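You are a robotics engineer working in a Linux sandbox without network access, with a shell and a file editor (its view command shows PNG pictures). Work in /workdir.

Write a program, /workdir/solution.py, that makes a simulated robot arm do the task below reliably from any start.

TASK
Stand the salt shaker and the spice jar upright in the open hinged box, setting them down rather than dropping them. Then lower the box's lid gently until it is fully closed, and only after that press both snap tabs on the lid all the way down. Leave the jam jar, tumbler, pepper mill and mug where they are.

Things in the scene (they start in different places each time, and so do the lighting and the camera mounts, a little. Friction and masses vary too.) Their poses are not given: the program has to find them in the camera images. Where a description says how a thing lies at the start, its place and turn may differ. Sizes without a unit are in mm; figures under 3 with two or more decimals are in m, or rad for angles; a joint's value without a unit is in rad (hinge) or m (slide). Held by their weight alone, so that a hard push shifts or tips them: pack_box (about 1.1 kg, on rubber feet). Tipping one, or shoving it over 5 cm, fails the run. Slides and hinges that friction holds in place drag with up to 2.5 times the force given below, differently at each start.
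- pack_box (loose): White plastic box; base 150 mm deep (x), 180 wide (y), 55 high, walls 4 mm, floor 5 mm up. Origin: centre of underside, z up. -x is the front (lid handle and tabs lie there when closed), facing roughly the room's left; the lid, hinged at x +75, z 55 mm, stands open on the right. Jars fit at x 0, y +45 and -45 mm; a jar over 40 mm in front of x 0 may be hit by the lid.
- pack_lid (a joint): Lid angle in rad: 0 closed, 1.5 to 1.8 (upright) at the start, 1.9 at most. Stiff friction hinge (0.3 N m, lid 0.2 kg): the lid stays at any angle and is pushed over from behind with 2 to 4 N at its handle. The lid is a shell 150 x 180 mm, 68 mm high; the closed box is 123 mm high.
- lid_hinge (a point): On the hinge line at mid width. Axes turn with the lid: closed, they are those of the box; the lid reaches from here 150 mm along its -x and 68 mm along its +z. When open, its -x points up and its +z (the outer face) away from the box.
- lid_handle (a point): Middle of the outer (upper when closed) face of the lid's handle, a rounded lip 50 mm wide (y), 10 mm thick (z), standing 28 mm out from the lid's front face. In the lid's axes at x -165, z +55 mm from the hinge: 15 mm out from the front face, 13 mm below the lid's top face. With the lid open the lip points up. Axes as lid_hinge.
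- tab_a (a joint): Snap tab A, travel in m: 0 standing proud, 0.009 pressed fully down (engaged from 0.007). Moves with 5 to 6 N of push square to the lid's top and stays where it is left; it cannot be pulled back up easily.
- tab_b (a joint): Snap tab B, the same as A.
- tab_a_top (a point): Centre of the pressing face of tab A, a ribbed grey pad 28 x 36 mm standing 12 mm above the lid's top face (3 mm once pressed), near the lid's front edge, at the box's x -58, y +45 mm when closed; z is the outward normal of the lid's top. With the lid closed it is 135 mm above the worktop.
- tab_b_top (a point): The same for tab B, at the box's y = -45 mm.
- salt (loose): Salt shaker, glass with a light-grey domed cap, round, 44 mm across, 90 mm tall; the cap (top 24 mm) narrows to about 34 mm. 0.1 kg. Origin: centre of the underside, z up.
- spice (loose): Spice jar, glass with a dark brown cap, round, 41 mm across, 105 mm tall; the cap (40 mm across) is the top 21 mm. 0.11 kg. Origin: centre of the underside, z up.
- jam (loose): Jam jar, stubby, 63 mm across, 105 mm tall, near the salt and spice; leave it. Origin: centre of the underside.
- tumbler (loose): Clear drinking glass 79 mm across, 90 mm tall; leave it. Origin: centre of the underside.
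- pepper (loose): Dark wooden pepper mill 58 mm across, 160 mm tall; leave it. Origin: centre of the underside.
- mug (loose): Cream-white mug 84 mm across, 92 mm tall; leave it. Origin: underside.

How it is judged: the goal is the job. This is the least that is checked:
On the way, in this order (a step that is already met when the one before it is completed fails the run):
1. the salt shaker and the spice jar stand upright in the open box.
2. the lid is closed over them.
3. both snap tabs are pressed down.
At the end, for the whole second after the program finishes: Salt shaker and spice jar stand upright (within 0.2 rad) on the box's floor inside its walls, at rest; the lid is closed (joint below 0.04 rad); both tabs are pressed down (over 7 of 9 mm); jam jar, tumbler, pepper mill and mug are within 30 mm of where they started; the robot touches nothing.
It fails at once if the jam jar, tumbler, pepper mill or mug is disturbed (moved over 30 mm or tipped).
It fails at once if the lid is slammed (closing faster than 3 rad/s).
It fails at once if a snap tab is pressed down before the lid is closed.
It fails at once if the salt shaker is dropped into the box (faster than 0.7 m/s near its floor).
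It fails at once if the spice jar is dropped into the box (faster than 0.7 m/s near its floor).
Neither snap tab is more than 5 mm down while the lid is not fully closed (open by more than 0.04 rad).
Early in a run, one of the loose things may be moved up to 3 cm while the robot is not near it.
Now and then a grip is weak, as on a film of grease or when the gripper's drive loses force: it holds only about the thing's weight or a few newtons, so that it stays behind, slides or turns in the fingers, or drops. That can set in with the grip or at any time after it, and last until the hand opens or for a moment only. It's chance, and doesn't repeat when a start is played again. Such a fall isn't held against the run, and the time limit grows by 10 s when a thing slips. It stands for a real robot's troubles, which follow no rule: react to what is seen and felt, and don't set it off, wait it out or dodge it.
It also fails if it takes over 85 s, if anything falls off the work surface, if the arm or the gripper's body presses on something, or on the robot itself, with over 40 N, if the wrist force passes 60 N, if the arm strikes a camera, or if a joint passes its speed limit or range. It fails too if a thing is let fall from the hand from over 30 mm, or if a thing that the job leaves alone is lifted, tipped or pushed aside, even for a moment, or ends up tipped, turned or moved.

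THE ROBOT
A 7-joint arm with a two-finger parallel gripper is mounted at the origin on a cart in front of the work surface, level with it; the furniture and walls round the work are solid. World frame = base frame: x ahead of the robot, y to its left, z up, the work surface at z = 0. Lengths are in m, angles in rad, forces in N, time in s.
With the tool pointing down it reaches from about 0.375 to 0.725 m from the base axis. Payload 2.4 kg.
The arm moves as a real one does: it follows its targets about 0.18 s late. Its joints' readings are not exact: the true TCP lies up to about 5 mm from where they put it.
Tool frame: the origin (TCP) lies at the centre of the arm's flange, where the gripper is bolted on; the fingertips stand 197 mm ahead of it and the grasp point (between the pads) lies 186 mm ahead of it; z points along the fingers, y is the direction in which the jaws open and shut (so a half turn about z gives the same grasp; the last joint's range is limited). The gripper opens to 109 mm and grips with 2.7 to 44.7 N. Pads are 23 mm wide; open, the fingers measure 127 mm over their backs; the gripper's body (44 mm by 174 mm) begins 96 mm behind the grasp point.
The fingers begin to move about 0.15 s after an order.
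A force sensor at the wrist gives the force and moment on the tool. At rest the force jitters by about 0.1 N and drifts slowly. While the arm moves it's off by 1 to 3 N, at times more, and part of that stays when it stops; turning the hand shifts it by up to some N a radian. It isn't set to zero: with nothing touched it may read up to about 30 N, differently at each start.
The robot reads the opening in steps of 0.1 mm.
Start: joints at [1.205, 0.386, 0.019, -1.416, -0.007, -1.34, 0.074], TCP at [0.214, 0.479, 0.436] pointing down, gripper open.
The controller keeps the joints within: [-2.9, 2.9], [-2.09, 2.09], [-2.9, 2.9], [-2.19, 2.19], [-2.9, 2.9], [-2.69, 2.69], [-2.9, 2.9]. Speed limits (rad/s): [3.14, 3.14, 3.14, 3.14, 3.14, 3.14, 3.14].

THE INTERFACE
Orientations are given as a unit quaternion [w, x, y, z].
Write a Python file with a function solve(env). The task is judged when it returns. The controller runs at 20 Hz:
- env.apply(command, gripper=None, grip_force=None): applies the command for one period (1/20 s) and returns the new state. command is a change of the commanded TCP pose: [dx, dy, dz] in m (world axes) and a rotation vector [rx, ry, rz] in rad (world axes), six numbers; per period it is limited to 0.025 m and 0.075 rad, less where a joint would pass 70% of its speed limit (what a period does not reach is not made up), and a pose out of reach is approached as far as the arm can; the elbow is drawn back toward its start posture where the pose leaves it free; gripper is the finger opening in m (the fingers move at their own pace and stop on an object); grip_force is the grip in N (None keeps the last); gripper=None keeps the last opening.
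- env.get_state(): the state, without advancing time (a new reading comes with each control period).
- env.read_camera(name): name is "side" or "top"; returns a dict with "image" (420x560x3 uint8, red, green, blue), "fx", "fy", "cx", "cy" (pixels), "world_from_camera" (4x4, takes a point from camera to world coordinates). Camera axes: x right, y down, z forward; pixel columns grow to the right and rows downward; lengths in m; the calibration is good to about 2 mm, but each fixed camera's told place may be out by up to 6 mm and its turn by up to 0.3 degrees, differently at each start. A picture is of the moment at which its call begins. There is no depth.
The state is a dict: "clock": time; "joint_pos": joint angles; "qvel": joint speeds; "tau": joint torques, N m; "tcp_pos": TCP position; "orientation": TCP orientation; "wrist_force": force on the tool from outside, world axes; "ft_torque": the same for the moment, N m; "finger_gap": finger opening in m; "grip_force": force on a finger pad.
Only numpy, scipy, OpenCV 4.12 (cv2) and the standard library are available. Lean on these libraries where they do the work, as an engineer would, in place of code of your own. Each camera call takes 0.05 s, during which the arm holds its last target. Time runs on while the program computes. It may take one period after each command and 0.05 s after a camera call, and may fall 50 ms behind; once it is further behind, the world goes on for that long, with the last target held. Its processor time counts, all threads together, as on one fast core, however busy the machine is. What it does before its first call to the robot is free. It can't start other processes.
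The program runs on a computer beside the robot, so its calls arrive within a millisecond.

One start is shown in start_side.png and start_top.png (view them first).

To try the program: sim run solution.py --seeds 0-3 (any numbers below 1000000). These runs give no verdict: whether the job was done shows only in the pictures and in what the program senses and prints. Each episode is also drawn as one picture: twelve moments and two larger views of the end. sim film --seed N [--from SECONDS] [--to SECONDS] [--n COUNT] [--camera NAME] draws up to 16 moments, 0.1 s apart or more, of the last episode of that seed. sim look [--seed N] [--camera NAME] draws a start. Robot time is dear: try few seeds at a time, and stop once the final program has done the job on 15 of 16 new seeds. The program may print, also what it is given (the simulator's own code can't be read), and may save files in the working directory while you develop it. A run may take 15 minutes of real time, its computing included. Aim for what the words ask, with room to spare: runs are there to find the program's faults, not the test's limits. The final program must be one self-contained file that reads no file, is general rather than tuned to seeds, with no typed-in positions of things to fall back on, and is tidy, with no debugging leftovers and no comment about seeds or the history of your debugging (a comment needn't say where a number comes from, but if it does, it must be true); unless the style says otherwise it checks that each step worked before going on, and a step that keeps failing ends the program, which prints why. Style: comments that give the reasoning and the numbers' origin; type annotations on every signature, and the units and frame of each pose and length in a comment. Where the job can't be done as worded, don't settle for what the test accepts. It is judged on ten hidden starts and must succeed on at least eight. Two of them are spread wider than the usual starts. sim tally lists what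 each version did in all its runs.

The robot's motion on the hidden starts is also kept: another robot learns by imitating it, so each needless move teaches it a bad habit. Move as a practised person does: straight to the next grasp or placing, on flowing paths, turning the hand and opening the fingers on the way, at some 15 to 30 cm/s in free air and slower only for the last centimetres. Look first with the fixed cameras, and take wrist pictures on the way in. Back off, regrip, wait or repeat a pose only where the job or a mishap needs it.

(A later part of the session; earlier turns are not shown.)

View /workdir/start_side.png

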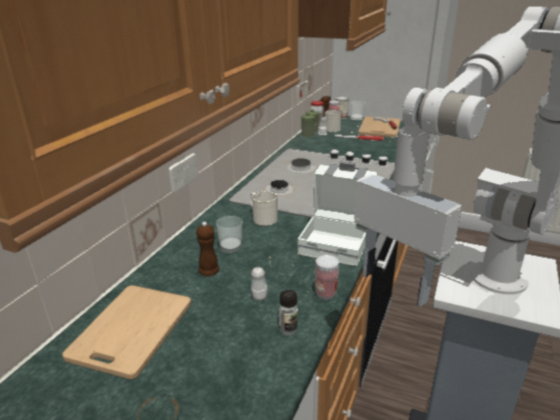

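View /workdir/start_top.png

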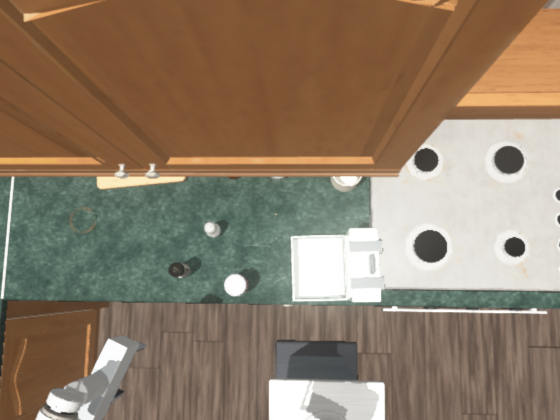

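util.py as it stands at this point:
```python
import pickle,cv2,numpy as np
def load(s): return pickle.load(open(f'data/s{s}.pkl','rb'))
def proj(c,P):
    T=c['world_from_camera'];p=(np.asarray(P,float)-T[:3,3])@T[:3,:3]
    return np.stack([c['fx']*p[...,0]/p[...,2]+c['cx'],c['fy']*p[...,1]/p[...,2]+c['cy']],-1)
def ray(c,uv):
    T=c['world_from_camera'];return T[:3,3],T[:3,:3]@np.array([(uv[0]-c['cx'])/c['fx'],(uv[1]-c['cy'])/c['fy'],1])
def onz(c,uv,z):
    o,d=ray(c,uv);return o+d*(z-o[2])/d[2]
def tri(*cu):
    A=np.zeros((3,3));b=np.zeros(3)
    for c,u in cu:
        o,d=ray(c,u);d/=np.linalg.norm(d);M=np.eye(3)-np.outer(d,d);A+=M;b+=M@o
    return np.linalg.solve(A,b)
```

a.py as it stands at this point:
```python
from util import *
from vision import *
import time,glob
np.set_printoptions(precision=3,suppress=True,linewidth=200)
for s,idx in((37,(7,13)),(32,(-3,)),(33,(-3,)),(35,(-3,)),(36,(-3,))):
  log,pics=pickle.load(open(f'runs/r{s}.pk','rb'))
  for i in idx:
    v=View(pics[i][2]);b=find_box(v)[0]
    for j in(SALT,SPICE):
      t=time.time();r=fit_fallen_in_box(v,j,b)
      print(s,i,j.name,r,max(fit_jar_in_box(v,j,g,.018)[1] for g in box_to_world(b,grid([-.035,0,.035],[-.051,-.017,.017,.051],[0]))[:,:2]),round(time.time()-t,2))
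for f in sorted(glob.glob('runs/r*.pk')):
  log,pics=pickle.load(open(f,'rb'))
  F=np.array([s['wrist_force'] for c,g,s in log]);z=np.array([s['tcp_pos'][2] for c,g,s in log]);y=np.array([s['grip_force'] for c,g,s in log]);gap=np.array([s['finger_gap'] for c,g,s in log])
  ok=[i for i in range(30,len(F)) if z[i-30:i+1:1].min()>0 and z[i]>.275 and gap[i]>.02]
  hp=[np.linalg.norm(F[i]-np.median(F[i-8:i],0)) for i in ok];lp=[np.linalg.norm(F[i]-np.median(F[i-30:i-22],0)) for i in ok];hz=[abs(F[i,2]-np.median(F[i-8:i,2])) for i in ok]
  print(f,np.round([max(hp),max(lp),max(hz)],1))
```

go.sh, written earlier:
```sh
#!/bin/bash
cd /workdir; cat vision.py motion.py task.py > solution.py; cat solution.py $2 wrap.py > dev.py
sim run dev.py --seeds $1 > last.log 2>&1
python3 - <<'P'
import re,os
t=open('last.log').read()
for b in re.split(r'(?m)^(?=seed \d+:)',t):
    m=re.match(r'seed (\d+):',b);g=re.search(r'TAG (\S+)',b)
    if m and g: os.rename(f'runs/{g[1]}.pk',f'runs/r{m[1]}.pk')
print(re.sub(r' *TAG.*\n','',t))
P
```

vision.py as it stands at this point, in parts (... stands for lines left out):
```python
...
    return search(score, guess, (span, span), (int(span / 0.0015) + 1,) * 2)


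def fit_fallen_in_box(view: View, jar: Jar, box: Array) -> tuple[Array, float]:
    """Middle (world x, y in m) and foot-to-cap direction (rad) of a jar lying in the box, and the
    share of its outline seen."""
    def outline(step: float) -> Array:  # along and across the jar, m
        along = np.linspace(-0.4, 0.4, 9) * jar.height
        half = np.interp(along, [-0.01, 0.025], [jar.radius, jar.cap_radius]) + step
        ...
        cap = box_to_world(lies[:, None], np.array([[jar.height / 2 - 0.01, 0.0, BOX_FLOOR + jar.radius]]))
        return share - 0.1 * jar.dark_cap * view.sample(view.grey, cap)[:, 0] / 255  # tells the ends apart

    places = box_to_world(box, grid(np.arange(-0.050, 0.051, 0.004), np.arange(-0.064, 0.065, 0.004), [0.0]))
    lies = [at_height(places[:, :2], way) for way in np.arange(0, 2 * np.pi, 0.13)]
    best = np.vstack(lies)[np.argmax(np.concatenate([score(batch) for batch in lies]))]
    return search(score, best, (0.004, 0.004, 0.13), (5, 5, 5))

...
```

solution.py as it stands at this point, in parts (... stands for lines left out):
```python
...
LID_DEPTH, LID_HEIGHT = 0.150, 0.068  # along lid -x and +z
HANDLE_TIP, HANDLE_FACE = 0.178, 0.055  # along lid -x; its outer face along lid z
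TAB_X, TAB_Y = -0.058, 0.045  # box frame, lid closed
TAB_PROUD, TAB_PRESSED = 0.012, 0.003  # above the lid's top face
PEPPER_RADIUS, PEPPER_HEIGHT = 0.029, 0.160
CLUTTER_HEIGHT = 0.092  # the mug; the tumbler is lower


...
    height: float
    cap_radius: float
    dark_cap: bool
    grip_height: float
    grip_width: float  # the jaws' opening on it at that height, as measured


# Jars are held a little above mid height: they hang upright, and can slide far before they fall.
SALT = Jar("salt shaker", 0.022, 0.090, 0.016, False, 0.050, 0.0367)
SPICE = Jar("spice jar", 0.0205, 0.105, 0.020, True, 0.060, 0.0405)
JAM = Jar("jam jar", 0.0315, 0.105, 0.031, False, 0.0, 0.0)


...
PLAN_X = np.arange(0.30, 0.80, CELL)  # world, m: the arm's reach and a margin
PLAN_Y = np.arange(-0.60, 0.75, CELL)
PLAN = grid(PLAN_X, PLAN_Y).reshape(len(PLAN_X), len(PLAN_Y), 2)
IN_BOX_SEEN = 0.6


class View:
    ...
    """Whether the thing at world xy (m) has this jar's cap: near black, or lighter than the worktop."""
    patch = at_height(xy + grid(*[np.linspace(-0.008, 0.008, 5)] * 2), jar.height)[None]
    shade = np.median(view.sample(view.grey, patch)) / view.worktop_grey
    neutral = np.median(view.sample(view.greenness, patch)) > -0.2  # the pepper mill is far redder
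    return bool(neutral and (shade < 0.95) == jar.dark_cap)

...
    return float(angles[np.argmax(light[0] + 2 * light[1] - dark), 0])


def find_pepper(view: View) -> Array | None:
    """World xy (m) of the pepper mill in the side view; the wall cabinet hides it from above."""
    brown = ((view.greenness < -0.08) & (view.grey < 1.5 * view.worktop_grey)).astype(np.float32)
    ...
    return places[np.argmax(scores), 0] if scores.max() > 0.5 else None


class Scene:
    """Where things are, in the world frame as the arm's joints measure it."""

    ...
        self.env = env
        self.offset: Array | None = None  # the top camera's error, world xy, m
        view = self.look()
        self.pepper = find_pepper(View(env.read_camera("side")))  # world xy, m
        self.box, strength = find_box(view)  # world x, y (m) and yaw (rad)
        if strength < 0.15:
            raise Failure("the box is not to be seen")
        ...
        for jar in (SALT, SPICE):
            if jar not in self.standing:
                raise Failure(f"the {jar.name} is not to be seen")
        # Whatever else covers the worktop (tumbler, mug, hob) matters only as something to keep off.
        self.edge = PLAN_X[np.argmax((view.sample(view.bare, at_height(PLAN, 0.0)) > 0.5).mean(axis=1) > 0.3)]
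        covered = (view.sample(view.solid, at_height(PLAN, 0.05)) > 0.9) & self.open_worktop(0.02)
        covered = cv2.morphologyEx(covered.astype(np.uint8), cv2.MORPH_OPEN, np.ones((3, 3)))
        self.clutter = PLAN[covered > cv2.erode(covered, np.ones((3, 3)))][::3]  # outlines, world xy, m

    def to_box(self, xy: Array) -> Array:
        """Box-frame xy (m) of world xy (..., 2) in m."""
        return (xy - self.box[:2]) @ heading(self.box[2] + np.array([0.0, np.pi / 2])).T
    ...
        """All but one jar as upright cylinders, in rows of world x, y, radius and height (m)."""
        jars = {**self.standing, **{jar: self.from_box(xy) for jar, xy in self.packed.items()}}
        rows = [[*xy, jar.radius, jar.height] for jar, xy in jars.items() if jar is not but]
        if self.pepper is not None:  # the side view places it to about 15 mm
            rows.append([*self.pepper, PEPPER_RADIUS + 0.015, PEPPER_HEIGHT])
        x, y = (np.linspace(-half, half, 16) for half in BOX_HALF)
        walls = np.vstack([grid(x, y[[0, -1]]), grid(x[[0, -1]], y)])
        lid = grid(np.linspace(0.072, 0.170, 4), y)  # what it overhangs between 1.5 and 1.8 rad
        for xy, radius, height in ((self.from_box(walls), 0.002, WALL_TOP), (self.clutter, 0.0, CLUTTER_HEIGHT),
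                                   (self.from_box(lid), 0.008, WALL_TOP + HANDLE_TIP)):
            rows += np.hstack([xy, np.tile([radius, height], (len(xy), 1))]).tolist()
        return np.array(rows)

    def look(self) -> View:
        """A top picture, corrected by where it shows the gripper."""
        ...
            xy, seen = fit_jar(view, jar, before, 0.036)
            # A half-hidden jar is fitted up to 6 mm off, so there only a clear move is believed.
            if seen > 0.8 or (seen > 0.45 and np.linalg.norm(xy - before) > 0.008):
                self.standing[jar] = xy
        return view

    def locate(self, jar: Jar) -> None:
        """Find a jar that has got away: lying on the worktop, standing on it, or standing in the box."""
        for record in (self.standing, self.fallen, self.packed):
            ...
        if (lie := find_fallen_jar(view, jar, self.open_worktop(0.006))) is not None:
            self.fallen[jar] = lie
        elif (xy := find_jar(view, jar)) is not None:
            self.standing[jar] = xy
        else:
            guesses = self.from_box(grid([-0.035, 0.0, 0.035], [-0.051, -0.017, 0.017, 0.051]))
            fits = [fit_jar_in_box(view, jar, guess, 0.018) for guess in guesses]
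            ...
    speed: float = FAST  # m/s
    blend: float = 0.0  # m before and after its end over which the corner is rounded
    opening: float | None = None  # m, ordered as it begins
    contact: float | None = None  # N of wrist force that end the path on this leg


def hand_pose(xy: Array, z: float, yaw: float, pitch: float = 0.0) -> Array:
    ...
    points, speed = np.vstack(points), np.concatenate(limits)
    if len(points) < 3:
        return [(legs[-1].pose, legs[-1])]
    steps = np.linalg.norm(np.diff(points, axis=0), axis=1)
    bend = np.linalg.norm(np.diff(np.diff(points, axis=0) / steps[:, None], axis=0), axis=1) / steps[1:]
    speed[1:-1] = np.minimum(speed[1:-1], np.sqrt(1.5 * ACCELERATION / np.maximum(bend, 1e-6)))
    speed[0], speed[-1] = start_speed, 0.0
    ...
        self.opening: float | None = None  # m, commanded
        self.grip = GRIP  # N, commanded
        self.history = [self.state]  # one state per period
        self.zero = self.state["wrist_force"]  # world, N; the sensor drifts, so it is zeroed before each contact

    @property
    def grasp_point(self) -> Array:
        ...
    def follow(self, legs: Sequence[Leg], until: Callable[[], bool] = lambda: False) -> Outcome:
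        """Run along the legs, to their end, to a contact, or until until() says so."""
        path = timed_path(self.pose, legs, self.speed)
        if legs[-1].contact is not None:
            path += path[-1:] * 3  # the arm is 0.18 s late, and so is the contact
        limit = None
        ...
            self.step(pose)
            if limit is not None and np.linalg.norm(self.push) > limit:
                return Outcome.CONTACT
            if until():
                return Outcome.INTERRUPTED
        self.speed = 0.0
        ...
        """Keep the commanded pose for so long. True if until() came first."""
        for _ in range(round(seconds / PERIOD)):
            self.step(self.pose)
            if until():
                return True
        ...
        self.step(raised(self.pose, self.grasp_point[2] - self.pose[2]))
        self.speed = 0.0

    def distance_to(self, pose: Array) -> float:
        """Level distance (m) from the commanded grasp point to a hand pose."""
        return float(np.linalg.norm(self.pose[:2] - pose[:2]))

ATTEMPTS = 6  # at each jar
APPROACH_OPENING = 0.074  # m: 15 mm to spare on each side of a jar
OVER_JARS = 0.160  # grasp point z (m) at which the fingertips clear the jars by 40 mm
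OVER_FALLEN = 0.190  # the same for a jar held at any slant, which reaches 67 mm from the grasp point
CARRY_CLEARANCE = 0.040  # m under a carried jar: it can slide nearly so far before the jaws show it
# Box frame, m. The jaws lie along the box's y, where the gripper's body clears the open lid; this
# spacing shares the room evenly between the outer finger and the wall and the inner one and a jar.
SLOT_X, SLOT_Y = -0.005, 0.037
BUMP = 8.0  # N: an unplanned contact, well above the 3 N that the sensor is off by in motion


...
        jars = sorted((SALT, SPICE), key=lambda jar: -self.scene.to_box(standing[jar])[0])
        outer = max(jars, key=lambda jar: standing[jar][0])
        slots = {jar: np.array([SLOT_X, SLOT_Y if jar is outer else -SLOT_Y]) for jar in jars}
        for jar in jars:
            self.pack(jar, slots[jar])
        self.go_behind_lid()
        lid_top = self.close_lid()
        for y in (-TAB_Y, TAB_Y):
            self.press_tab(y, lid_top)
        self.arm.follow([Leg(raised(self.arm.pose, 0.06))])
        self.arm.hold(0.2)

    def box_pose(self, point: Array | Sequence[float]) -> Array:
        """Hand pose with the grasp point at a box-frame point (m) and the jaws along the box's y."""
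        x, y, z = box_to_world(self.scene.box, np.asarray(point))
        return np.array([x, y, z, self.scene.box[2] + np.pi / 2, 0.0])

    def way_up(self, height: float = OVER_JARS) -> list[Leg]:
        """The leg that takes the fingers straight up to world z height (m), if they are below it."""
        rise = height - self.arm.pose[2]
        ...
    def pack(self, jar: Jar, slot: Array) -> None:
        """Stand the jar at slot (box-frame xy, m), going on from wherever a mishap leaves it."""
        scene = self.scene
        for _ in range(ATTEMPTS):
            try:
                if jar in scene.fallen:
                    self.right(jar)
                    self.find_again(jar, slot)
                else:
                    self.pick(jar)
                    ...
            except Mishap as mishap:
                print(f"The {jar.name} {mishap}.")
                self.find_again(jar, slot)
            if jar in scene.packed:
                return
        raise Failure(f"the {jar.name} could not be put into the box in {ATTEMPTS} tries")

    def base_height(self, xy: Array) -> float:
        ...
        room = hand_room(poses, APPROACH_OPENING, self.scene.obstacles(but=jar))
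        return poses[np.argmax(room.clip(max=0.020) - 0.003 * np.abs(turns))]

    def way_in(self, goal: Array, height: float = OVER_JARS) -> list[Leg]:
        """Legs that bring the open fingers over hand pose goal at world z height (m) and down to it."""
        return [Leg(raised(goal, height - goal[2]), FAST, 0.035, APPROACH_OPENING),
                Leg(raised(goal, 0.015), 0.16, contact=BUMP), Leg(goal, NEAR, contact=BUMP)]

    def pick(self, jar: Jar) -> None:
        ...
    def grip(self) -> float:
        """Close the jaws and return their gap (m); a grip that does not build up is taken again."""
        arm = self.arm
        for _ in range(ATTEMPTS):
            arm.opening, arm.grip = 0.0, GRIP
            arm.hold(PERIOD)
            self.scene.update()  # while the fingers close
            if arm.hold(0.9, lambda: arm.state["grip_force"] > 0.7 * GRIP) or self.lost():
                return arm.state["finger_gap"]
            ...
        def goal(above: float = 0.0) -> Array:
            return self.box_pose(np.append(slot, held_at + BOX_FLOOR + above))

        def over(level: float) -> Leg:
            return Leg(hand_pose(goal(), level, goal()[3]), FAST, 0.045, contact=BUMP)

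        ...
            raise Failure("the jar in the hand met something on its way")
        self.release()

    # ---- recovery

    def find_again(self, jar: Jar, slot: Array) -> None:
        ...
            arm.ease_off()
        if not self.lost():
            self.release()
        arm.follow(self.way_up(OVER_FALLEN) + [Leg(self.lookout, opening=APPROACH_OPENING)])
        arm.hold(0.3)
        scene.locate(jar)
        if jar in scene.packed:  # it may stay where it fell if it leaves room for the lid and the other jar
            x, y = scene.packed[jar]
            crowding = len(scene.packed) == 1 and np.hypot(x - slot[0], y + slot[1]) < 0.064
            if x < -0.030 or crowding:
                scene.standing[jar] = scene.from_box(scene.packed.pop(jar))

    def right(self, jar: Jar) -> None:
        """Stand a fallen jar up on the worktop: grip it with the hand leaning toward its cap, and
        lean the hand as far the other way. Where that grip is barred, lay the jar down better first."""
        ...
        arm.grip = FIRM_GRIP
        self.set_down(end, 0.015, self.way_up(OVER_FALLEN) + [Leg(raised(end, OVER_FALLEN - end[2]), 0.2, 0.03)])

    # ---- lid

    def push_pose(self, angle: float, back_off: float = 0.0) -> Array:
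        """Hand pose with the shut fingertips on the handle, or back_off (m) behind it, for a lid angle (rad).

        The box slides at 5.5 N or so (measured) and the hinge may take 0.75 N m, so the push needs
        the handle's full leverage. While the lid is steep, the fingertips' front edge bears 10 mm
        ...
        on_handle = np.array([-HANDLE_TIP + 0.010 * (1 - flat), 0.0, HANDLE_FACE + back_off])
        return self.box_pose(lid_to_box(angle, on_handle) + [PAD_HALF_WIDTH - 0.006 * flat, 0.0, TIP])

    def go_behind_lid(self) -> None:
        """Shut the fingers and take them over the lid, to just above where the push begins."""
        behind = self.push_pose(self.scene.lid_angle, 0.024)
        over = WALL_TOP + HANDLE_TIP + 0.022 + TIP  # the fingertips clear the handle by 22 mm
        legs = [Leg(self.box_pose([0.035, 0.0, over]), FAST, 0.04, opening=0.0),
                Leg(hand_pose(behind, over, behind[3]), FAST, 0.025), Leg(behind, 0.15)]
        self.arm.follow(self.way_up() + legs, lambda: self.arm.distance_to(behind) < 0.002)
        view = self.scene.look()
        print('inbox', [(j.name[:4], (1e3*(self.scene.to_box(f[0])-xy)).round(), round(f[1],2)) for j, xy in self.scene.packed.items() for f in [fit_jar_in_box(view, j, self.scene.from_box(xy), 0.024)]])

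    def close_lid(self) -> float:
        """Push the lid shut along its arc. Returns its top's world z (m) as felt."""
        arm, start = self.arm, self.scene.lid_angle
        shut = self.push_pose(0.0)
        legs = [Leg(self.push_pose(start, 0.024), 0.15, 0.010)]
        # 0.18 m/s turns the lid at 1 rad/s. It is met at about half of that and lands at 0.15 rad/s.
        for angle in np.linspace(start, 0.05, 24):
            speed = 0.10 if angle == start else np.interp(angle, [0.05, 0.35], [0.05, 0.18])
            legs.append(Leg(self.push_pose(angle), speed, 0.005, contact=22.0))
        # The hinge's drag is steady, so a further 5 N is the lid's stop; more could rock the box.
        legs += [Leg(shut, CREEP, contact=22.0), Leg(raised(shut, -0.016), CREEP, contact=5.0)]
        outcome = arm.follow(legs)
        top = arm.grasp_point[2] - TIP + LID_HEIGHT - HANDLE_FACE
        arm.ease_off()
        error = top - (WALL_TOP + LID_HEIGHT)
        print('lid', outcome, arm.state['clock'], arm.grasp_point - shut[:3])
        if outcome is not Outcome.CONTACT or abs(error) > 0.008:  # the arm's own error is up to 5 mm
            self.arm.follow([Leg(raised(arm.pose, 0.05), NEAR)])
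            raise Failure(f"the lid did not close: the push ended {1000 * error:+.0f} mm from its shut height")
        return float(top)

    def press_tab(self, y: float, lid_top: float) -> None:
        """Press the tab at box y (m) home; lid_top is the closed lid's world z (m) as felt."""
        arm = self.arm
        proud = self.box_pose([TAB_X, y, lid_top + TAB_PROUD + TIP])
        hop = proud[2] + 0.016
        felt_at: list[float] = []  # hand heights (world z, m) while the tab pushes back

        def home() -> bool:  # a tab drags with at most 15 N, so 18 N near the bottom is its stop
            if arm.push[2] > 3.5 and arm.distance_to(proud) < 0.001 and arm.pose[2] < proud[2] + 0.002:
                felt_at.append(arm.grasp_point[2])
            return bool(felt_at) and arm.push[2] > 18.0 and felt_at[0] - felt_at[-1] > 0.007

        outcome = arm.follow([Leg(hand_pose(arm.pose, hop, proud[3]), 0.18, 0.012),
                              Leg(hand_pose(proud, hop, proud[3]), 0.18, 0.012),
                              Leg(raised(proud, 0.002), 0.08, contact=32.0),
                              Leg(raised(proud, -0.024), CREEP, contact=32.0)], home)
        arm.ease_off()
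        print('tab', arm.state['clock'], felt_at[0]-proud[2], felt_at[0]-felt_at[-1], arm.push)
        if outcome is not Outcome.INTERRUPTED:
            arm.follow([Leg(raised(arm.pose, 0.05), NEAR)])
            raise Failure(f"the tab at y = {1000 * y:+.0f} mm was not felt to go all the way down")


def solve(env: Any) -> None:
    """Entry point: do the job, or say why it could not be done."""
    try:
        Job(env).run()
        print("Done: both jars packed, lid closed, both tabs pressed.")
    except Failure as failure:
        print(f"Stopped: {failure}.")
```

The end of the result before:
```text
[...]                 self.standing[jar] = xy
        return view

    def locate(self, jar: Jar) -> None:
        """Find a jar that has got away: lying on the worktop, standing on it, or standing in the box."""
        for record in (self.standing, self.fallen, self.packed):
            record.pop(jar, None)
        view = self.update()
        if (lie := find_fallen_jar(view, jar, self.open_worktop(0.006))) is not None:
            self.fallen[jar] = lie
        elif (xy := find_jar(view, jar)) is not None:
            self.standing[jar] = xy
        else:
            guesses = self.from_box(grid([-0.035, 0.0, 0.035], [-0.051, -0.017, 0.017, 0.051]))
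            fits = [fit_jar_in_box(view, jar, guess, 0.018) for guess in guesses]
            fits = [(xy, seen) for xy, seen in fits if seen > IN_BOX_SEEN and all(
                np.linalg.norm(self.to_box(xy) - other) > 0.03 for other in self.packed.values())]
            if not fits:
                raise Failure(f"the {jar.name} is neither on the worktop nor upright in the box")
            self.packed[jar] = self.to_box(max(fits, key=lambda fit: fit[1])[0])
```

```bash
cd /workdir; python3 - <<'E'
def rep(s,a,b):
    assert s.count(a)==1,(s.count(a),a); return s.replace(a,b)
def cut(s,a,b,new=''):
    i=s.index(a); j=s.index(b,i) if b else len(s); return s[:i]+new+s[j:]
s=open('vision.py').read()
s='''"""Stand a salt shaker and a spice jar in a hinged box, close its lid and press its two snap tabs.

Things are found with the top camera, whose error is measured on the gripper in every picture, and
are looked at again on the way to each grasp and placing. Heights are found by touch. A jar that
gets away is looked for, stood up again if it has fallen over, and fetched once more.

Lengths are in m, angles in rad, forces in N. "World" is the robot's base frame; the box, lid and
tool frames are those of the task description.
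"""

'''+s
s=rep(s,"TAB_PROUD, TAB_PRESSED = 0.012, 0.003  # above the lid's top face\nPEPPER_RADIUS, PEPPER_HEIGHT = 0.029, 0.160\n","TAB_PROUD = 0.012  # above the lid's top face\nPEPPER_HEIGHT = 0.160\n")
s=rep(s,"IN_BOX_SEEN = 0.6\n","UPRIGHT_SEEN = 0.92  # share of a round outline in the box: measured over 0.95 upright, up to 0.85 lying\n")
s=rep(s,"    grip_height: float\n    grip_width: float  # the jaws' opening on it at that height, as measured\n","    grip_height: float = 0.0\n    grip_width: float = 0.0  # the jaws' gap on it at that height, as measured\n")
s=rep(s,"False, 0.0, 0.0)","False)")
s=rep(s,"# the pepper mill is far redder","# the pepper mill is redder")
s=cut(s,"def find_pepper","class Scene")
s=rep(s,'''jar: Jar, box: Array) -> tuple[Array, float]:
    """Middle (world x, y in m) and foot-to-cap direction (rad) of a jar lying in the box, and the
    share of its outline seen."""
    def outline(step: float) -> Array:  # along and across the jar, m''','''jar: Jar, places: Array) -> tuple[Array, float]:
    """Middle (world x, y in m) and foot-to-cap direction (rad) of a jar lying in the box near one
    of the places (world xy, m), and the share of its outline seen."""

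    def outline(step: float) -> Array:  # along, across and above the box's underside, m''')
s=cut(s,"    places = box_to_world(box, grid(np.arange(-0.050","    best = np.vstack(lies)","    lies = [at_height(places, way) for way in np.arange(0, 2 * np.pi, 0.13)]\n")
s=rep(s,"        self.pepper = find_pepper(View(env.read_camera(\"side\")))  # world xy, m\n","")
s=cut(s,"        # Whatever else covers","    def to_box",'''        bare_rows = (view.sample(view.bare, at_height(PLAN, 0.0)) > 0.5).mean(axis=1) > 0.3
        self.edge = PLAN_X[np.argmax(bare_rows)]  # world x (m) of the worktop's front edge
        # Whatever else covers the worktop matters only as something to keep off: cells of PLAN.
        self.clutter = (view.sample(view.solid, at_height(PLAN, 0.05)) > 0.9) & self.open_worktop(0.02)
        self.tall = np.zeros_like(self.clutter)
        self.note_tall(view)

    def note_tall(self, view: View) -> None:
        """Mark what is reddish brown as tall enough to meet the gripper's body: the pepper mill, and
        the strip that the wall cabinet hides, where it may stand. Cells under the arm keep their mark."""
        points = at_height(PLAN, PEPPER_HEIGHT / 2)
        brown = (view.greenness < -0.12) & (view.grey < 1.5 * view.worktop_grey)
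        seen = view.sample(view.bare + view.solid, points) > 0.9
        tall = (view.sample(brown.astype(np.float32), points) > 0.5) & self.open_worktop(0.025)
        self.tall = np.where(seen, tall, self.tall)

''')
s=cut(s,"        if self.pepper is not None:","        x, y = (np.linspace")
s=cut(s,"        for xy, radius, height in ((self.from_box(walls)","            rows += np.hstack",'''        for xy, radius, height in ((self.from_box(walls), 0.002, WALL_TOP),
                                   (self.from_box(lid), 0.008, WALL_TOP + HANDLE_TIP),
                                   (outlines(self.clutter), 0.0, CLUTTER_HEIGHT),
                                   (outlines(self.tall), 0.004, PEPPER_HEIGHT)):
''')
s=rep(s,"class Scene:",'''def outlines(cells: Array) -> Array:
    """World xy (m) of points along the outlines of the marked cells of PLAN, specks left out."""
    mask = cv2.morphologyEx(cells.astype(np.uint8), cv2.MORPH_OPEN, np.ones((3, 3)))
    contours, _ = cv2.findContours(mask, cv2.RETR_LIST, cv2.CHAIN_APPROX_NONE)
    return np.vstack([np.empty((0, 2))] + [PLAN[c[::3, 0, 1], c[::3, 0, 0]] for c in contours])


class Scene:''')
s=rep(s,"                self.standing[jar] = xy\n        return view","                self.standing[jar] = xy\n        self.note_tall(view)\n        return view")
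s=cut(s,"    def locate(",None,'''    def doubtful(self) -> list[Jar]:
        """The packed jars that a new picture does not show upright in their places."""
        view = self.look()
        return [jar for jar, xy in self.packed.items()
                if fit_jar_in_box(view, jar, self.from_box(xy), 0.024)[1] < UPRIGHT_SEEN]

    def locate(self, jar: Jar) -> None:
        """Find a jar that has got away: lying or standing, on the worktop or in the box."""
        for record in (self.standing, self.fallen, self.packed):
            record.pop(jar, None)
        view = self.update()
        if (lie := find_fallen_jar(view, jar, self.open_worktop(0.006))) is not None:
            self.fallen[jar] = lie
        elif (xy := find_jar(view, jar)) is not None:
            self.standing[jar] = xy
        else:
            self.locate_in_box(view, jar)

    def locate_in_box(self, view: View, jar: Jar) -> None:
        """Find a jar on the box's floor, upright or lying, whichever outline fits better."""
        places = grid(np.arange(-0.048, 0.049, 0.004), np.arange(-0.064, 0.065, 0.004))  # box frame, m
        for other in self.packed.values():
            places = places[np.linalg.norm(places - other, axis=1) > 0.040]
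        places = self.from_box(places)
        xy, upright = max((fit_jar_in_box(view, jar, place, 0.009) for place in places[::7]),
                          key=lambda fit: fit[1])
        lie, lying = fit_fallen_in_box(view, jar, places)
        if max(upright, lying) < 0.7:
            raise Failure(f"the {jar.name} is neither on the worktop nor in the box")
        if upright > min(UPRIGHT_SEEN, lying + 0.05):
            self.packed[jar] = self.to_box(xy)
        else:
            self.fallen[jar] = (lie[:2], float(lie[2]))
''')
V=s

s=open('motion.py').read()
s=rep(s,"    contact: float | None = None  # N of wrist force that end the path on this leg\n","    knock: float | None = None  # N: a sudden force this large, in any direction, ends the path\n    press: float | None = None  # N: so does this much upward force, built up since the leg began\n")
s=rep(s,"    steps = np.linalg.norm(np.diff(points, axis=0), axis=1)\n","    steps = np.maximum(np.linalg.norm(np.diff(points, axis=0), axis=1), 1e-9)\n")
s=rep(s,'''        self.zero = self.state["wrist_force"]  # world, N; the sensor drifts, so it is zeroed before each contact
''','''        self.zero = self.recent_force()  # world, N; taken anew before each press, as the sensor drifts
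''')
s=cut(s,"    @property\n    def push","    def step(",'''    @property
    def pressing(self) -> float:
        """Upward force on the tool (N) that has built up since the present press began."""
        return float(self.state["wrist_force"][2] - self.zero[2])

    def recent_force(self) -> Array:
        """The wrist force's level (world, N) over the last 0.4 s."""
        return np.median([state["wrist_force"] for state in self.history[-8:]], axis=0)

''')
s=cut(s,"        if legs[-1].contact is not None:","            if until():",'''        if legs[-1].knock or legs[-1].press:
            path += path[-1:] * 3  # the arm is 0.18 s late, and so is the contact
        press = None
        for pose, leg in path:
            level = self.recent_force()
            if leg.press != press:
                press, self.zero = leg.press, level
            if leg.opening is not None:
                self.opening = leg.opening
            self.step(pose)
            knocked = leg.knock and np.linalg.norm(self.state["wrist_force"] - level) > leg.knock
            if knocked or (press and self.pressing > press):
                return Outcome.CONTACT
''')
s=rep(s,"    def distance_to(",'''    def halt(self) -> None:
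        """Stop where the hand is, taking the command back in every direction."""
        self.step(np.append(self.grasp_point, self.pose[3:]))
        self.speed = 0.0

    def distance_to(''')
M=s

s=open('task.py').read()
s=rep(s,"BUMP = 8.0  # N: an unplanned contact, well above the 3 N that the sensor is off by in motion","OVER_LID = WALL_TOP + HANDLE_TIP + 0.022 + TIP  # grasp point z (m): fingertips 22 mm over the handle\nBUMP = 9.0  # N: an unplanned contact; in free air the reading was seen to jump by up to 5 N\nTOUCH = 4.0  # N upward: a jar has been set down; at creeping speed the noise is about 1 N")
s=s.replace("contact=BUMP","knock=BUMP")
s=cut(s,"        for jar in jars:\n            self.pack","        lid_top = self.close",'''        for jar in jars:
            self.pack(jar, slots[jar])
        self.go_behind_lid()
        if doubtful := self.scene.doubtful():  # from behind the lid, the arm hides neither jar
            for jar in doubtful:
                print(f"The {jar.name} is not seen upright in its place.")
                self.find_again(jar, slots[jar])
                self.pack(jar, slots[jar])
            self.go_behind_lid()
            if doubtful := self.scene.doubtful():
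                for jar in doubtful:
                    self.scene.locate(jar)
                if len(self.scene.packed) < len(jars):
                    raise Failure("a jar does not stay upright in the box")
''')
s=rep(s,'''        for _ in range(ATTEMPTS):
            try:
                if jar in scene.fallen:''','''        for _ in range(ATTEMPTS):
            if jar in scene.packed:
                return
            try:
                if jar in scene.fallen:''')
s=rep(s,'''            if jar in scene.packed:
                return
        raise Failure(f"the {jar.name} could''','''        if jar not in scene.packed:
            raise Failure(f"the {jar.name} could''')
s=cut(s,"    def way_in(","    def pick(",'''    @staticmethod
    def way_in(goal: Array, height: float = OVER_JARS, opening: float = APPROACH_OPENING) -> list[Leg]:
        """Legs that bring the fingers, opened so far (m), over hand pose goal at world z height (m)
        and down to it."""
        return [Leg(raised(goal, height - goal[2]), FAST, 0.035, opening),
                Leg(raised(goal, 0.015), 0.16, knock=BUMP), Leg(goal, NEAR, knock=BUMP)]

''')
s=cut(s,"        def over(level: float)","    # ---- recovery",'''        def over(pose: Array, level: float) -> Leg:
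            return Leg(hand_pose(pose, level, pose[3]), FAST, 0.045, knock=BUMP)

        def way_there() -> list[Leg]:
            return [over(goal(), height), Leg(goal(0.035), 0.18, knock=BUMP),
                    Leg(goal(0.008), 0.09, knock=BUMP), Leg(goal(-0.010), CREEP, press=TOUCH)]

        higher = height + 0.015  # for a jar that has slid down in the fingers
        if self.approach(way_there, height, (0.14,), slipping) is Outcome.INTERRUPTED:
            print(f"The {jar.name} slides in the fingers.")
            arm.grip = FIRM_GRIP
            if arm.distance_to(source) < 0.01 and arm.grasp_point[2] < source[2] + 0.04:
                arm.ease_off()
                self.lower(source, MAX_SLIDE)
                self.let_go(source)
                scene.standing[jar] = source[:2]
                return
            far = arm.distance_to(goal()) > 0.03
            self.lower(goal(), MAX_SLIDE, self.way_up(higher) + [over(goal(), higher)] if far else [])
        if not self.lost() and not self.is_down(goal()):
            arm.halt()
            self.lower(source, MAX_SLIDE, self.way_up(higher) + [over(source, higher)])
            self.let_go(source)
            raise Mishap("met something on its way and was put back")
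        self.let_go(goal())
        scene.packed[jar] = slot

    def lower(self, goal: Array, early: float, before: Sequence[Leg] = ()) -> None:
        """After the legs `before`, lower the held jar to hand pose goal, where it may touch up to
        `early` (m) too soon."""
        above = raised(goal, early if before else np.clip(self.arm.pose[2] - goal[2], 0.0, early))
        self.arm.follow([*before, Leg(above, 0.18, knock=BUMP), Leg(raised(goal, -0.012), 0.04, press=TOUCH)],
                        self.lost)

    def is_down(self, goal: Array) -> bool:
        """Whether the hand has reached hand pose goal, allowing for a jar that has slid. Resting on
        the box's wall or on another jar, it would be 50 mm or more too high."""
        return self.arm.distance_to(goal) < 0.01 and self.arm.grasp_point[2] < goal[2] + 0.046

    def let_go(self, goal: Array) -> None:
        """Release a jar that has been lowered toward hand pose goal, if it has got there."""
        if self.lost():
            raise Mishap("slipped out of the fingers")
        if not self.is_down(goal):
            self.arm.halt()
            raise Failure("the jar in the hand cannot be set down, as something is in its way")
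        self.release()

''')
s=rep(s,"# Box frame, m. The jaws","MAX_SLIDE = 0.055  # m: by then the jar's top has reached the fingertips\n# Box frame, m. The jaws")
s=rep(s,"self.way_up(OVER_FALLEN) + [Leg(self.lookout","self.way_up(OVER_LID) + [Leg(self.lookout")
s=cut(s,"    def right(","    # ---- lid",'''    def righting_poses(self, jar: Jar, middle: Array, way: float) -> tuple[Array, Array]:
        """Hand poses to grip and to put down a jar that lies at world xy middle (m), its cap toward
        way (rad). Gripped with the hand leaning 45 degrees toward the cap, it is upright once the
        hand leans as far the other way. Where that grip is barred, it is first laid down better."""
        scene = self.scene
        things = scene.obstacles(but=jar)
        lying_z = jar.radius + 0.005  # keeps the leaning fingertips' corners 10 mm off the ground
        grip_z = self.base_height(middle) + lying_z
        held_at = jar.grip_height + 0.003  # above its centre of mass, so that it tends to hang upright

        def room(poses: Array) -> Array:
            return np.where(reachable(poses), hand_room(poses, FALLEN_OPENING, things), -1.0)

        # Half a turn of yaw gives the same grip: take the one well within the last joint's range.
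        yaw = (way + np.pi / 2 + 2.0) % np.pi - 2.0
        lean = np.pi / 4 * np.sign(np.sin(yaw - way))
        spots = PLAN[::5, ::5][scene.open_worktop(0.07)[::5, ::5]]
        spots = spots[(spots[:, 0] < WRIST_MAX_X) & (spots[:, 1] > scene.box[1])]
        spots = spots[(cdist(spots, things[:, :2]) - things[:, 2]).min(axis=1) > 0.07]
        ends = np.array([hand_pose(xy, lying_z, turn) for xy in spots for turn in np.arange(-3.0, 0.9, 0.3)])
        ends = ends.reshape(-1, 5)
        start = hand_pose(middle + (held_at - jar.height / 2) * heading(way), grip_z, yaw, lean)
        if room(start[None])[0] > 0.004:
            ends[:, 2], ends[:, 4] = held_at, -lean
            end_room = room(ends)
        else:
            starts = np.array([hand_pose(middle + along * heading(way), grip_z, yaw) for along in (0, -0.02, 0.02)])
            start = starts[np.argmax(room(starts).clip(max=0.008))]
            end_room = np.minimum(room(ends), room(ends + [0.0, 0.0, 0.0, 0.0, lean]) - 0.01)
        if room(start[None])[0] < -0.002 or end_room.max(initial=0.0) < 0.005:
            raise Failure(f"there is no room to stand the fallen {jar.name} up")
        effort = np.linalg.norm((ends - start) * POSE_WEIGHTS, axis=1)
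        return start, ends[np.argmax(end_room.clip(max=0.02) - 0.02 * effort)]

    def right(self, jar: Jar) -> None:
        """Take one step toward standing a fallen jar up on the worktop."""
        arm = self.arm
        start, end = self.righting_poses(jar, *self.scene.fallen.pop(jar))
        if arm.follow(self.way_in(start, OVER_LID, FALLEN_OPENING)) is Outcome.CONTACT or self.grip() < 0.03:
            raise Mishap("could not be picked up where it lay")
        arm.grip = FIRM_GRIP
        across = Leg(raised(end, OVER_FALLEN - end[2]), FAST, 0.03)
        self.lower(end, 0.015, self.way_up(OVER_FALLEN) + [across])
        self.let_go(end)

''')
s=rep(s,"OVER_JARS = 0.160","FALLEN_OPENING = 0.062  # m: 9 mm, as a fallen jar may lie close to a wall\nOVER_JARS = 0.160")
s=rep(s,'''        """Hand pose with the shut fingertips on the handle, or back_off (m) behind it, for a lid angle (rad).
''','''        """Hand pose with the shut fingertips on the handle, or back_off (m) behind it, at a lid angle.
''')
s=cut(s,"    def go_behind_lid","def solve",'''    def go_behind_lid(self) -> None:
        """Shut the fingers and take them over the lid, to just above where the push begins."""
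        arm, behind = self.arm, self.push_pose(self.scene.lid_angle, PUSH_RUN_UP)
        legs = [Leg(self.box_pose([0.035, 0.0, OVER_LID]), FAST, 0.04, opening=0.0),
                Leg(hand_pose(behind, OVER_LID, behind[3]), FAST, 0.025), Leg(behind, 0.15)]
        arm.follow(self.way_up() + legs, lambda: arm.distance_to(behind) < 0.002)
        arm.run_ahead(legs[-1:])

    def close_lid(self) -> float:
        """Push the lid shut along its arc. Returns its top's world z (m) as felt."""
        arm, start = self.arm, self.scene.lid_angle
        legs = [Leg(self.push_pose(start, PUSH_RUN_UP), 0.15, 0.010, knock=BUMP)]
        # 0.18 m/s turns the lid at 1 rad/s. It is met at about half of that and lands at 0.15 rad/s.
        for angle in np.linspace(start, 0.05, 24):
            speed = 0.10 if angle == start else np.interp(angle, [0.05, 0.35], [0.05, 0.18])
            legs.append(Leg(self.push_pose(angle), speed, 0.005, knock=2 * BUMP))
        # The hinge's drag is steady, so a further 5 N is the lid's stop; more could rock the box.
        shut = self.push_pose(0.0)
        legs += [Leg(shut, CREEP, knock=2 * BUMP), Leg(raised(shut, -0.016), CREEP, press=5.0)]
        top = self.feel_lid(legs, LID_HEIGHT - HANDLE_FACE)
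        if top is None:
            # The fingers may have slipped off the handle: press on the lid's top, between the tabs.
            print("The lid was not felt to shut; pressing on its top.")
            on_top = self.box_pose([TAB_X + 0.010, 0.0, WALL_TOP + LID_HEIGHT + TIP])
            top = self.feel_lid(self.way_up(OVER_LID) + [
                Leg(hand_pose(on_top, OVER_LID, on_top[3]), FAST, 0.02),
                Leg(raised(on_top, 0.02), 0.08, knock=2 * BUMP), Leg(raised(on_top, -0.012), CREEP, press=12.0)], 0.0)
        if top is None:
            arm.follow([Leg(raised(arm.pose, 0.05), NEAR)])
            raise Failure("the lid does not close")
        return top

    def feel_lid(self, legs: Sequence[Leg], below_top: float) -> float | None:
        """Follow legs that end on a face below_top (m) under the lid's top. Returns the top's world
        z (m) if they stopped where the shut lid is, given the arm's error of up to 5 mm."""
        outcome = self.arm.follow(legs)
        top = float(self.arm.grasp_point[2] - TIP + below_top)
        self.arm.halt()
        return top if outcome is Outcome.CONTACT and abs(top - WALL_TOP - LID_HEIGHT) < 0.008 else None

    def press_tab(self, y: float, lid_top: float) -> None:
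        """Press the tab at box y (m) home; lid_top is the closed lid's world z (m) as felt."""
        arm = self.arm
        proud = self.box_pose([TAB_X, y, lid_top + TAB_PROUD + TIP])
        hop = proud[2] + 0.016  # world z, m
        heights: list[float] = []  # of the hand (world z, m) while the tab pushes back
        forces: list[float] = []  # N

        def home() -> bool:  # a tab drags evenly over its 9 mm, and then the force rises at its stop
            if arm.pressing < 3.5 or arm.distance_to(proud) > 0.001 or arm.pose[2] > proud[2] + 0.002:
                return False
            heights.append(arm.grasp_point[2])
            forces.append(arm.pressing)
            return bool(heights[0] - heights[-1] > 0.007 and forces[-1] > np.median(forces) + 5.0)

        # A tab drags with at most 15 N; twice that means it is stuck.
        outcome = arm.follow([Leg(hand_pose(arm.pose, hop, proud[3]), 0.18, 0.012),
                              Leg(hand_pose(proud, hop, proud[3]), 0.18, 0.012),
                              Leg(raised(proud, 0.002), 0.08, press=30.0),
                              Leg(raised(proud, -0.024), CREEP, press=30.0)], home)
        arm.ease_off()
        if outcome is not Outcome.INTERRUPTED:
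            arm.follow([Leg(raised(arm.pose, 0.05), NEAR)])
            raise Failure(f"the tab at y = {1000 * y:+.0f} mm was not felt to go all the way down")


''')
s=rep(s,"BUMP = 9.0","PUSH_RUN_UP = 0.024  # m behind the handle at which the fingers come down\nBUMP = 9.0")
open('solution.py','w').write(V+M+s)
E
mkdir -p old; mv vision.py motion.py task.py old/; echo "from solution import *" > vision.py
sed -i 's/cat vision.py motion.py task.py > solution.py; //' go.sh
cat > dbg.py <<'E'

_upd = Scene.update
def _u(self):
    b=self.box.copy(); st=dict(self.standing); v=_upd(self)
    mv={j.name[:4]:((self.standing[j]-x)*1e3).round().tolist() for j,x in st.items() if np.abs(self.standing[j]-x).max()>.005}
    if np.abs(self.box-b)[:2].max()>.005 or abs(self.box-b)[2]>.03: mv['box']=((self.box-b)*1e3).round().tolist()
    if mv: print('moved',round(self.env.get_state()['clock'],2),mv)
    return v
Scene.update=_u
_fj=fit_jar_in_box
def fit_jar_in_box(v,j,g,s):
    r=_fj(v,j,g,s)
    if s>.02: print('inbox',j.name[:4],((r[0]-g)*1e3).round(),round(r[1],2))
    return r
_lg=Job.let_go
def _l(self,g):
    print('set %.1fs gap %.1f dz %.1f'%(self.arm.state['clock'],self.arm.state['finger_gap']*1e3,(self.arm.grasp_point[2]-g[2])*1e3)); return _lg(self,g)
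Job.let_go=_l
_fl=Job.feel_lid
def _f(self,l,b):
    r=_fl(self,l,b); print('lid',r); return r
Job.feel_lid=_f
_pt=Job.press_tab
def _p(self,y,t):
    _pt(self,y,t); print('tab left %.1f mm above lid'%((self.arm.grasp_point[2]-TIP-t)*1e3))
Job.press_tab=_p
_gp=Job.carry
def _c(self,j,s):
    print('carry',j.name[:4],self.arm.pose.round(3),'room %.0f'%(1e3*hand_room(self.arm.pose[None],APPROACH_OPENING,self.scene.obstacles(j))[0])); return _gp(self,j,s)
Job.carry=_c
_rp=Job.righting_poses
def _r(self,j,m,w):
    print('fallen',m,round(w,2)); r=_rp(self,j,m,w); print('right',*r); return r
Job.righting_poses=_r
E
cat > a.py <<'E'
from util import *
from solution import *
import time
class Env:
    def __init__(s,d): s.d=d
    def get_state(s): return s.d['state']
    def read_camera(s,n): return s.d[n]
ims=[]
for s in range(24):
    d=load(s);j=Job(Env(d));t=time.process_time();v=j.scene.update();t1=time.process_time()
    g=[j.grasp_pose(k) for k in (SALT,SPICE)];t2=time.process_time()
    print(s,[(round(p[3]-j.scene.box[2]-np.pi/2,1),round(1e3*hand_room(p[None],.074,j.scene.obstacles(k))[0])) for p,k in zip(g,(SALT,SPICE))],round(j.scene.edge,3),'%.3f %.3f'%(t1-t,(t2-t1)/2))
    if s in (5,6,8,20,9,15):
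        im=cv2.resize(d['top']['image'][:,:,::-1],None,fx=3,fy=3,interpolation=cv2.INTER_CUBIC)
        for P,c in((at_height(outlines(j.scene.clutter),.05),(255,0,0)),(at_height(outlines(j.scene.tall),.08),(0,0,255))):
            for u in v.project(P): cv2.circle(im,tuple((u*3+1).astype(int).tolist()),2,c,-1)
        ims.append(im[150*3:320*3,160*3:370*3])
cv2.imwrite('z.png',np.vstack([np.hstack(ims[:3]),np.hstack(ims[3:])]))
E
python3 a.py
```

View /workdir/z.png

```text
0 [(np.float64(0.0), 50), (np.float64(0.0), 50)] 0.36 0.113 0.025
1 [(np.float64(0.0), 40), (np.float64(0.0), 44)] 0.364 0.110 0.025
2 [(np.float64(0.0), 50), (np.float64(0.0), 36)] 0.364 0.092 0.019
3 [(np.float64(0.0), 45), (np.float64(0.0), 44)] 0.364 0.100 0.019
4 [(np.float64(0.0), 50), (np.float64(0.0), 50)] 0.36 0.095 0.018
5 [(np.float64(0.0), 50), (np.float64(0.0), 50)] 0.36 0.078 0.017
6 [(np.float64(0.0), 50), (np.float64(-0.8), 22)] 0.364 0.081 0.016
7 [(np.float64(0.0), 28), (np.float64(0.0), 50)] 0.364 0.098 0.021
8 [(np.float64(0.0), 50), (np.float64(0.5), 20)] 0.36 0.097 0.023
9 [(np.float64(0.0), 50), (np.float64(0.4), 20)] 0.36 0.091 0.017
10 [(np.float64(0.0), 50), (np.float64(0.0), 47)] 0.364 0.099 0.021
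11 [(np.float64(0.2), 22), (np.float64(0.0), 50)] 0.36 0.085 0.018
12 [(np.float64(0.0), 27), (np.float64(0.0), 35)] 0.36 0.087 0.017
13 [(np.float64(0.0), 50), (np.float64(0.0), 47)] 0.364 0.101 0.015
14 [(np.float64(0.0), 50), (np.float64(0.7), 21)] 0.364 0.085 0.015
15 [(np.float64(0.0), 50), (np.float64(0.0), 46)] 0.364 0.098 0.021
16 [(np.float64(0.0), 38), (np.float64(0.0), 37)] 0.364 0.113 0.023
17 [(np.float64(0.0), 31), (np.float64(0.0), 50)] 0.364 0.100 0.021
18 [(np.float64(0.0), 22), (np.float64(0.0), 50)] 0.36 0.099 0.020
19 [(np.float64(0.0), 42), (np.float64(0.0), 47)] 0.364 0.115 0.023
20 [(np.float64(0.0), 50), (np.float64(0.0), 28)] 0.364 0.109 0.020
21 [(np.float64(0.0), 24), (np.float64(0.0), 50)] 0.364 0.099 0.022
22 [(np.float64(0.0), 50), (np.float64(0.0), 50)] 0.364 0.099 0.020
23 [(np.float64(0.0), 42), (np.float64(0.0), 50)] 0.36 0.124 0.028
```

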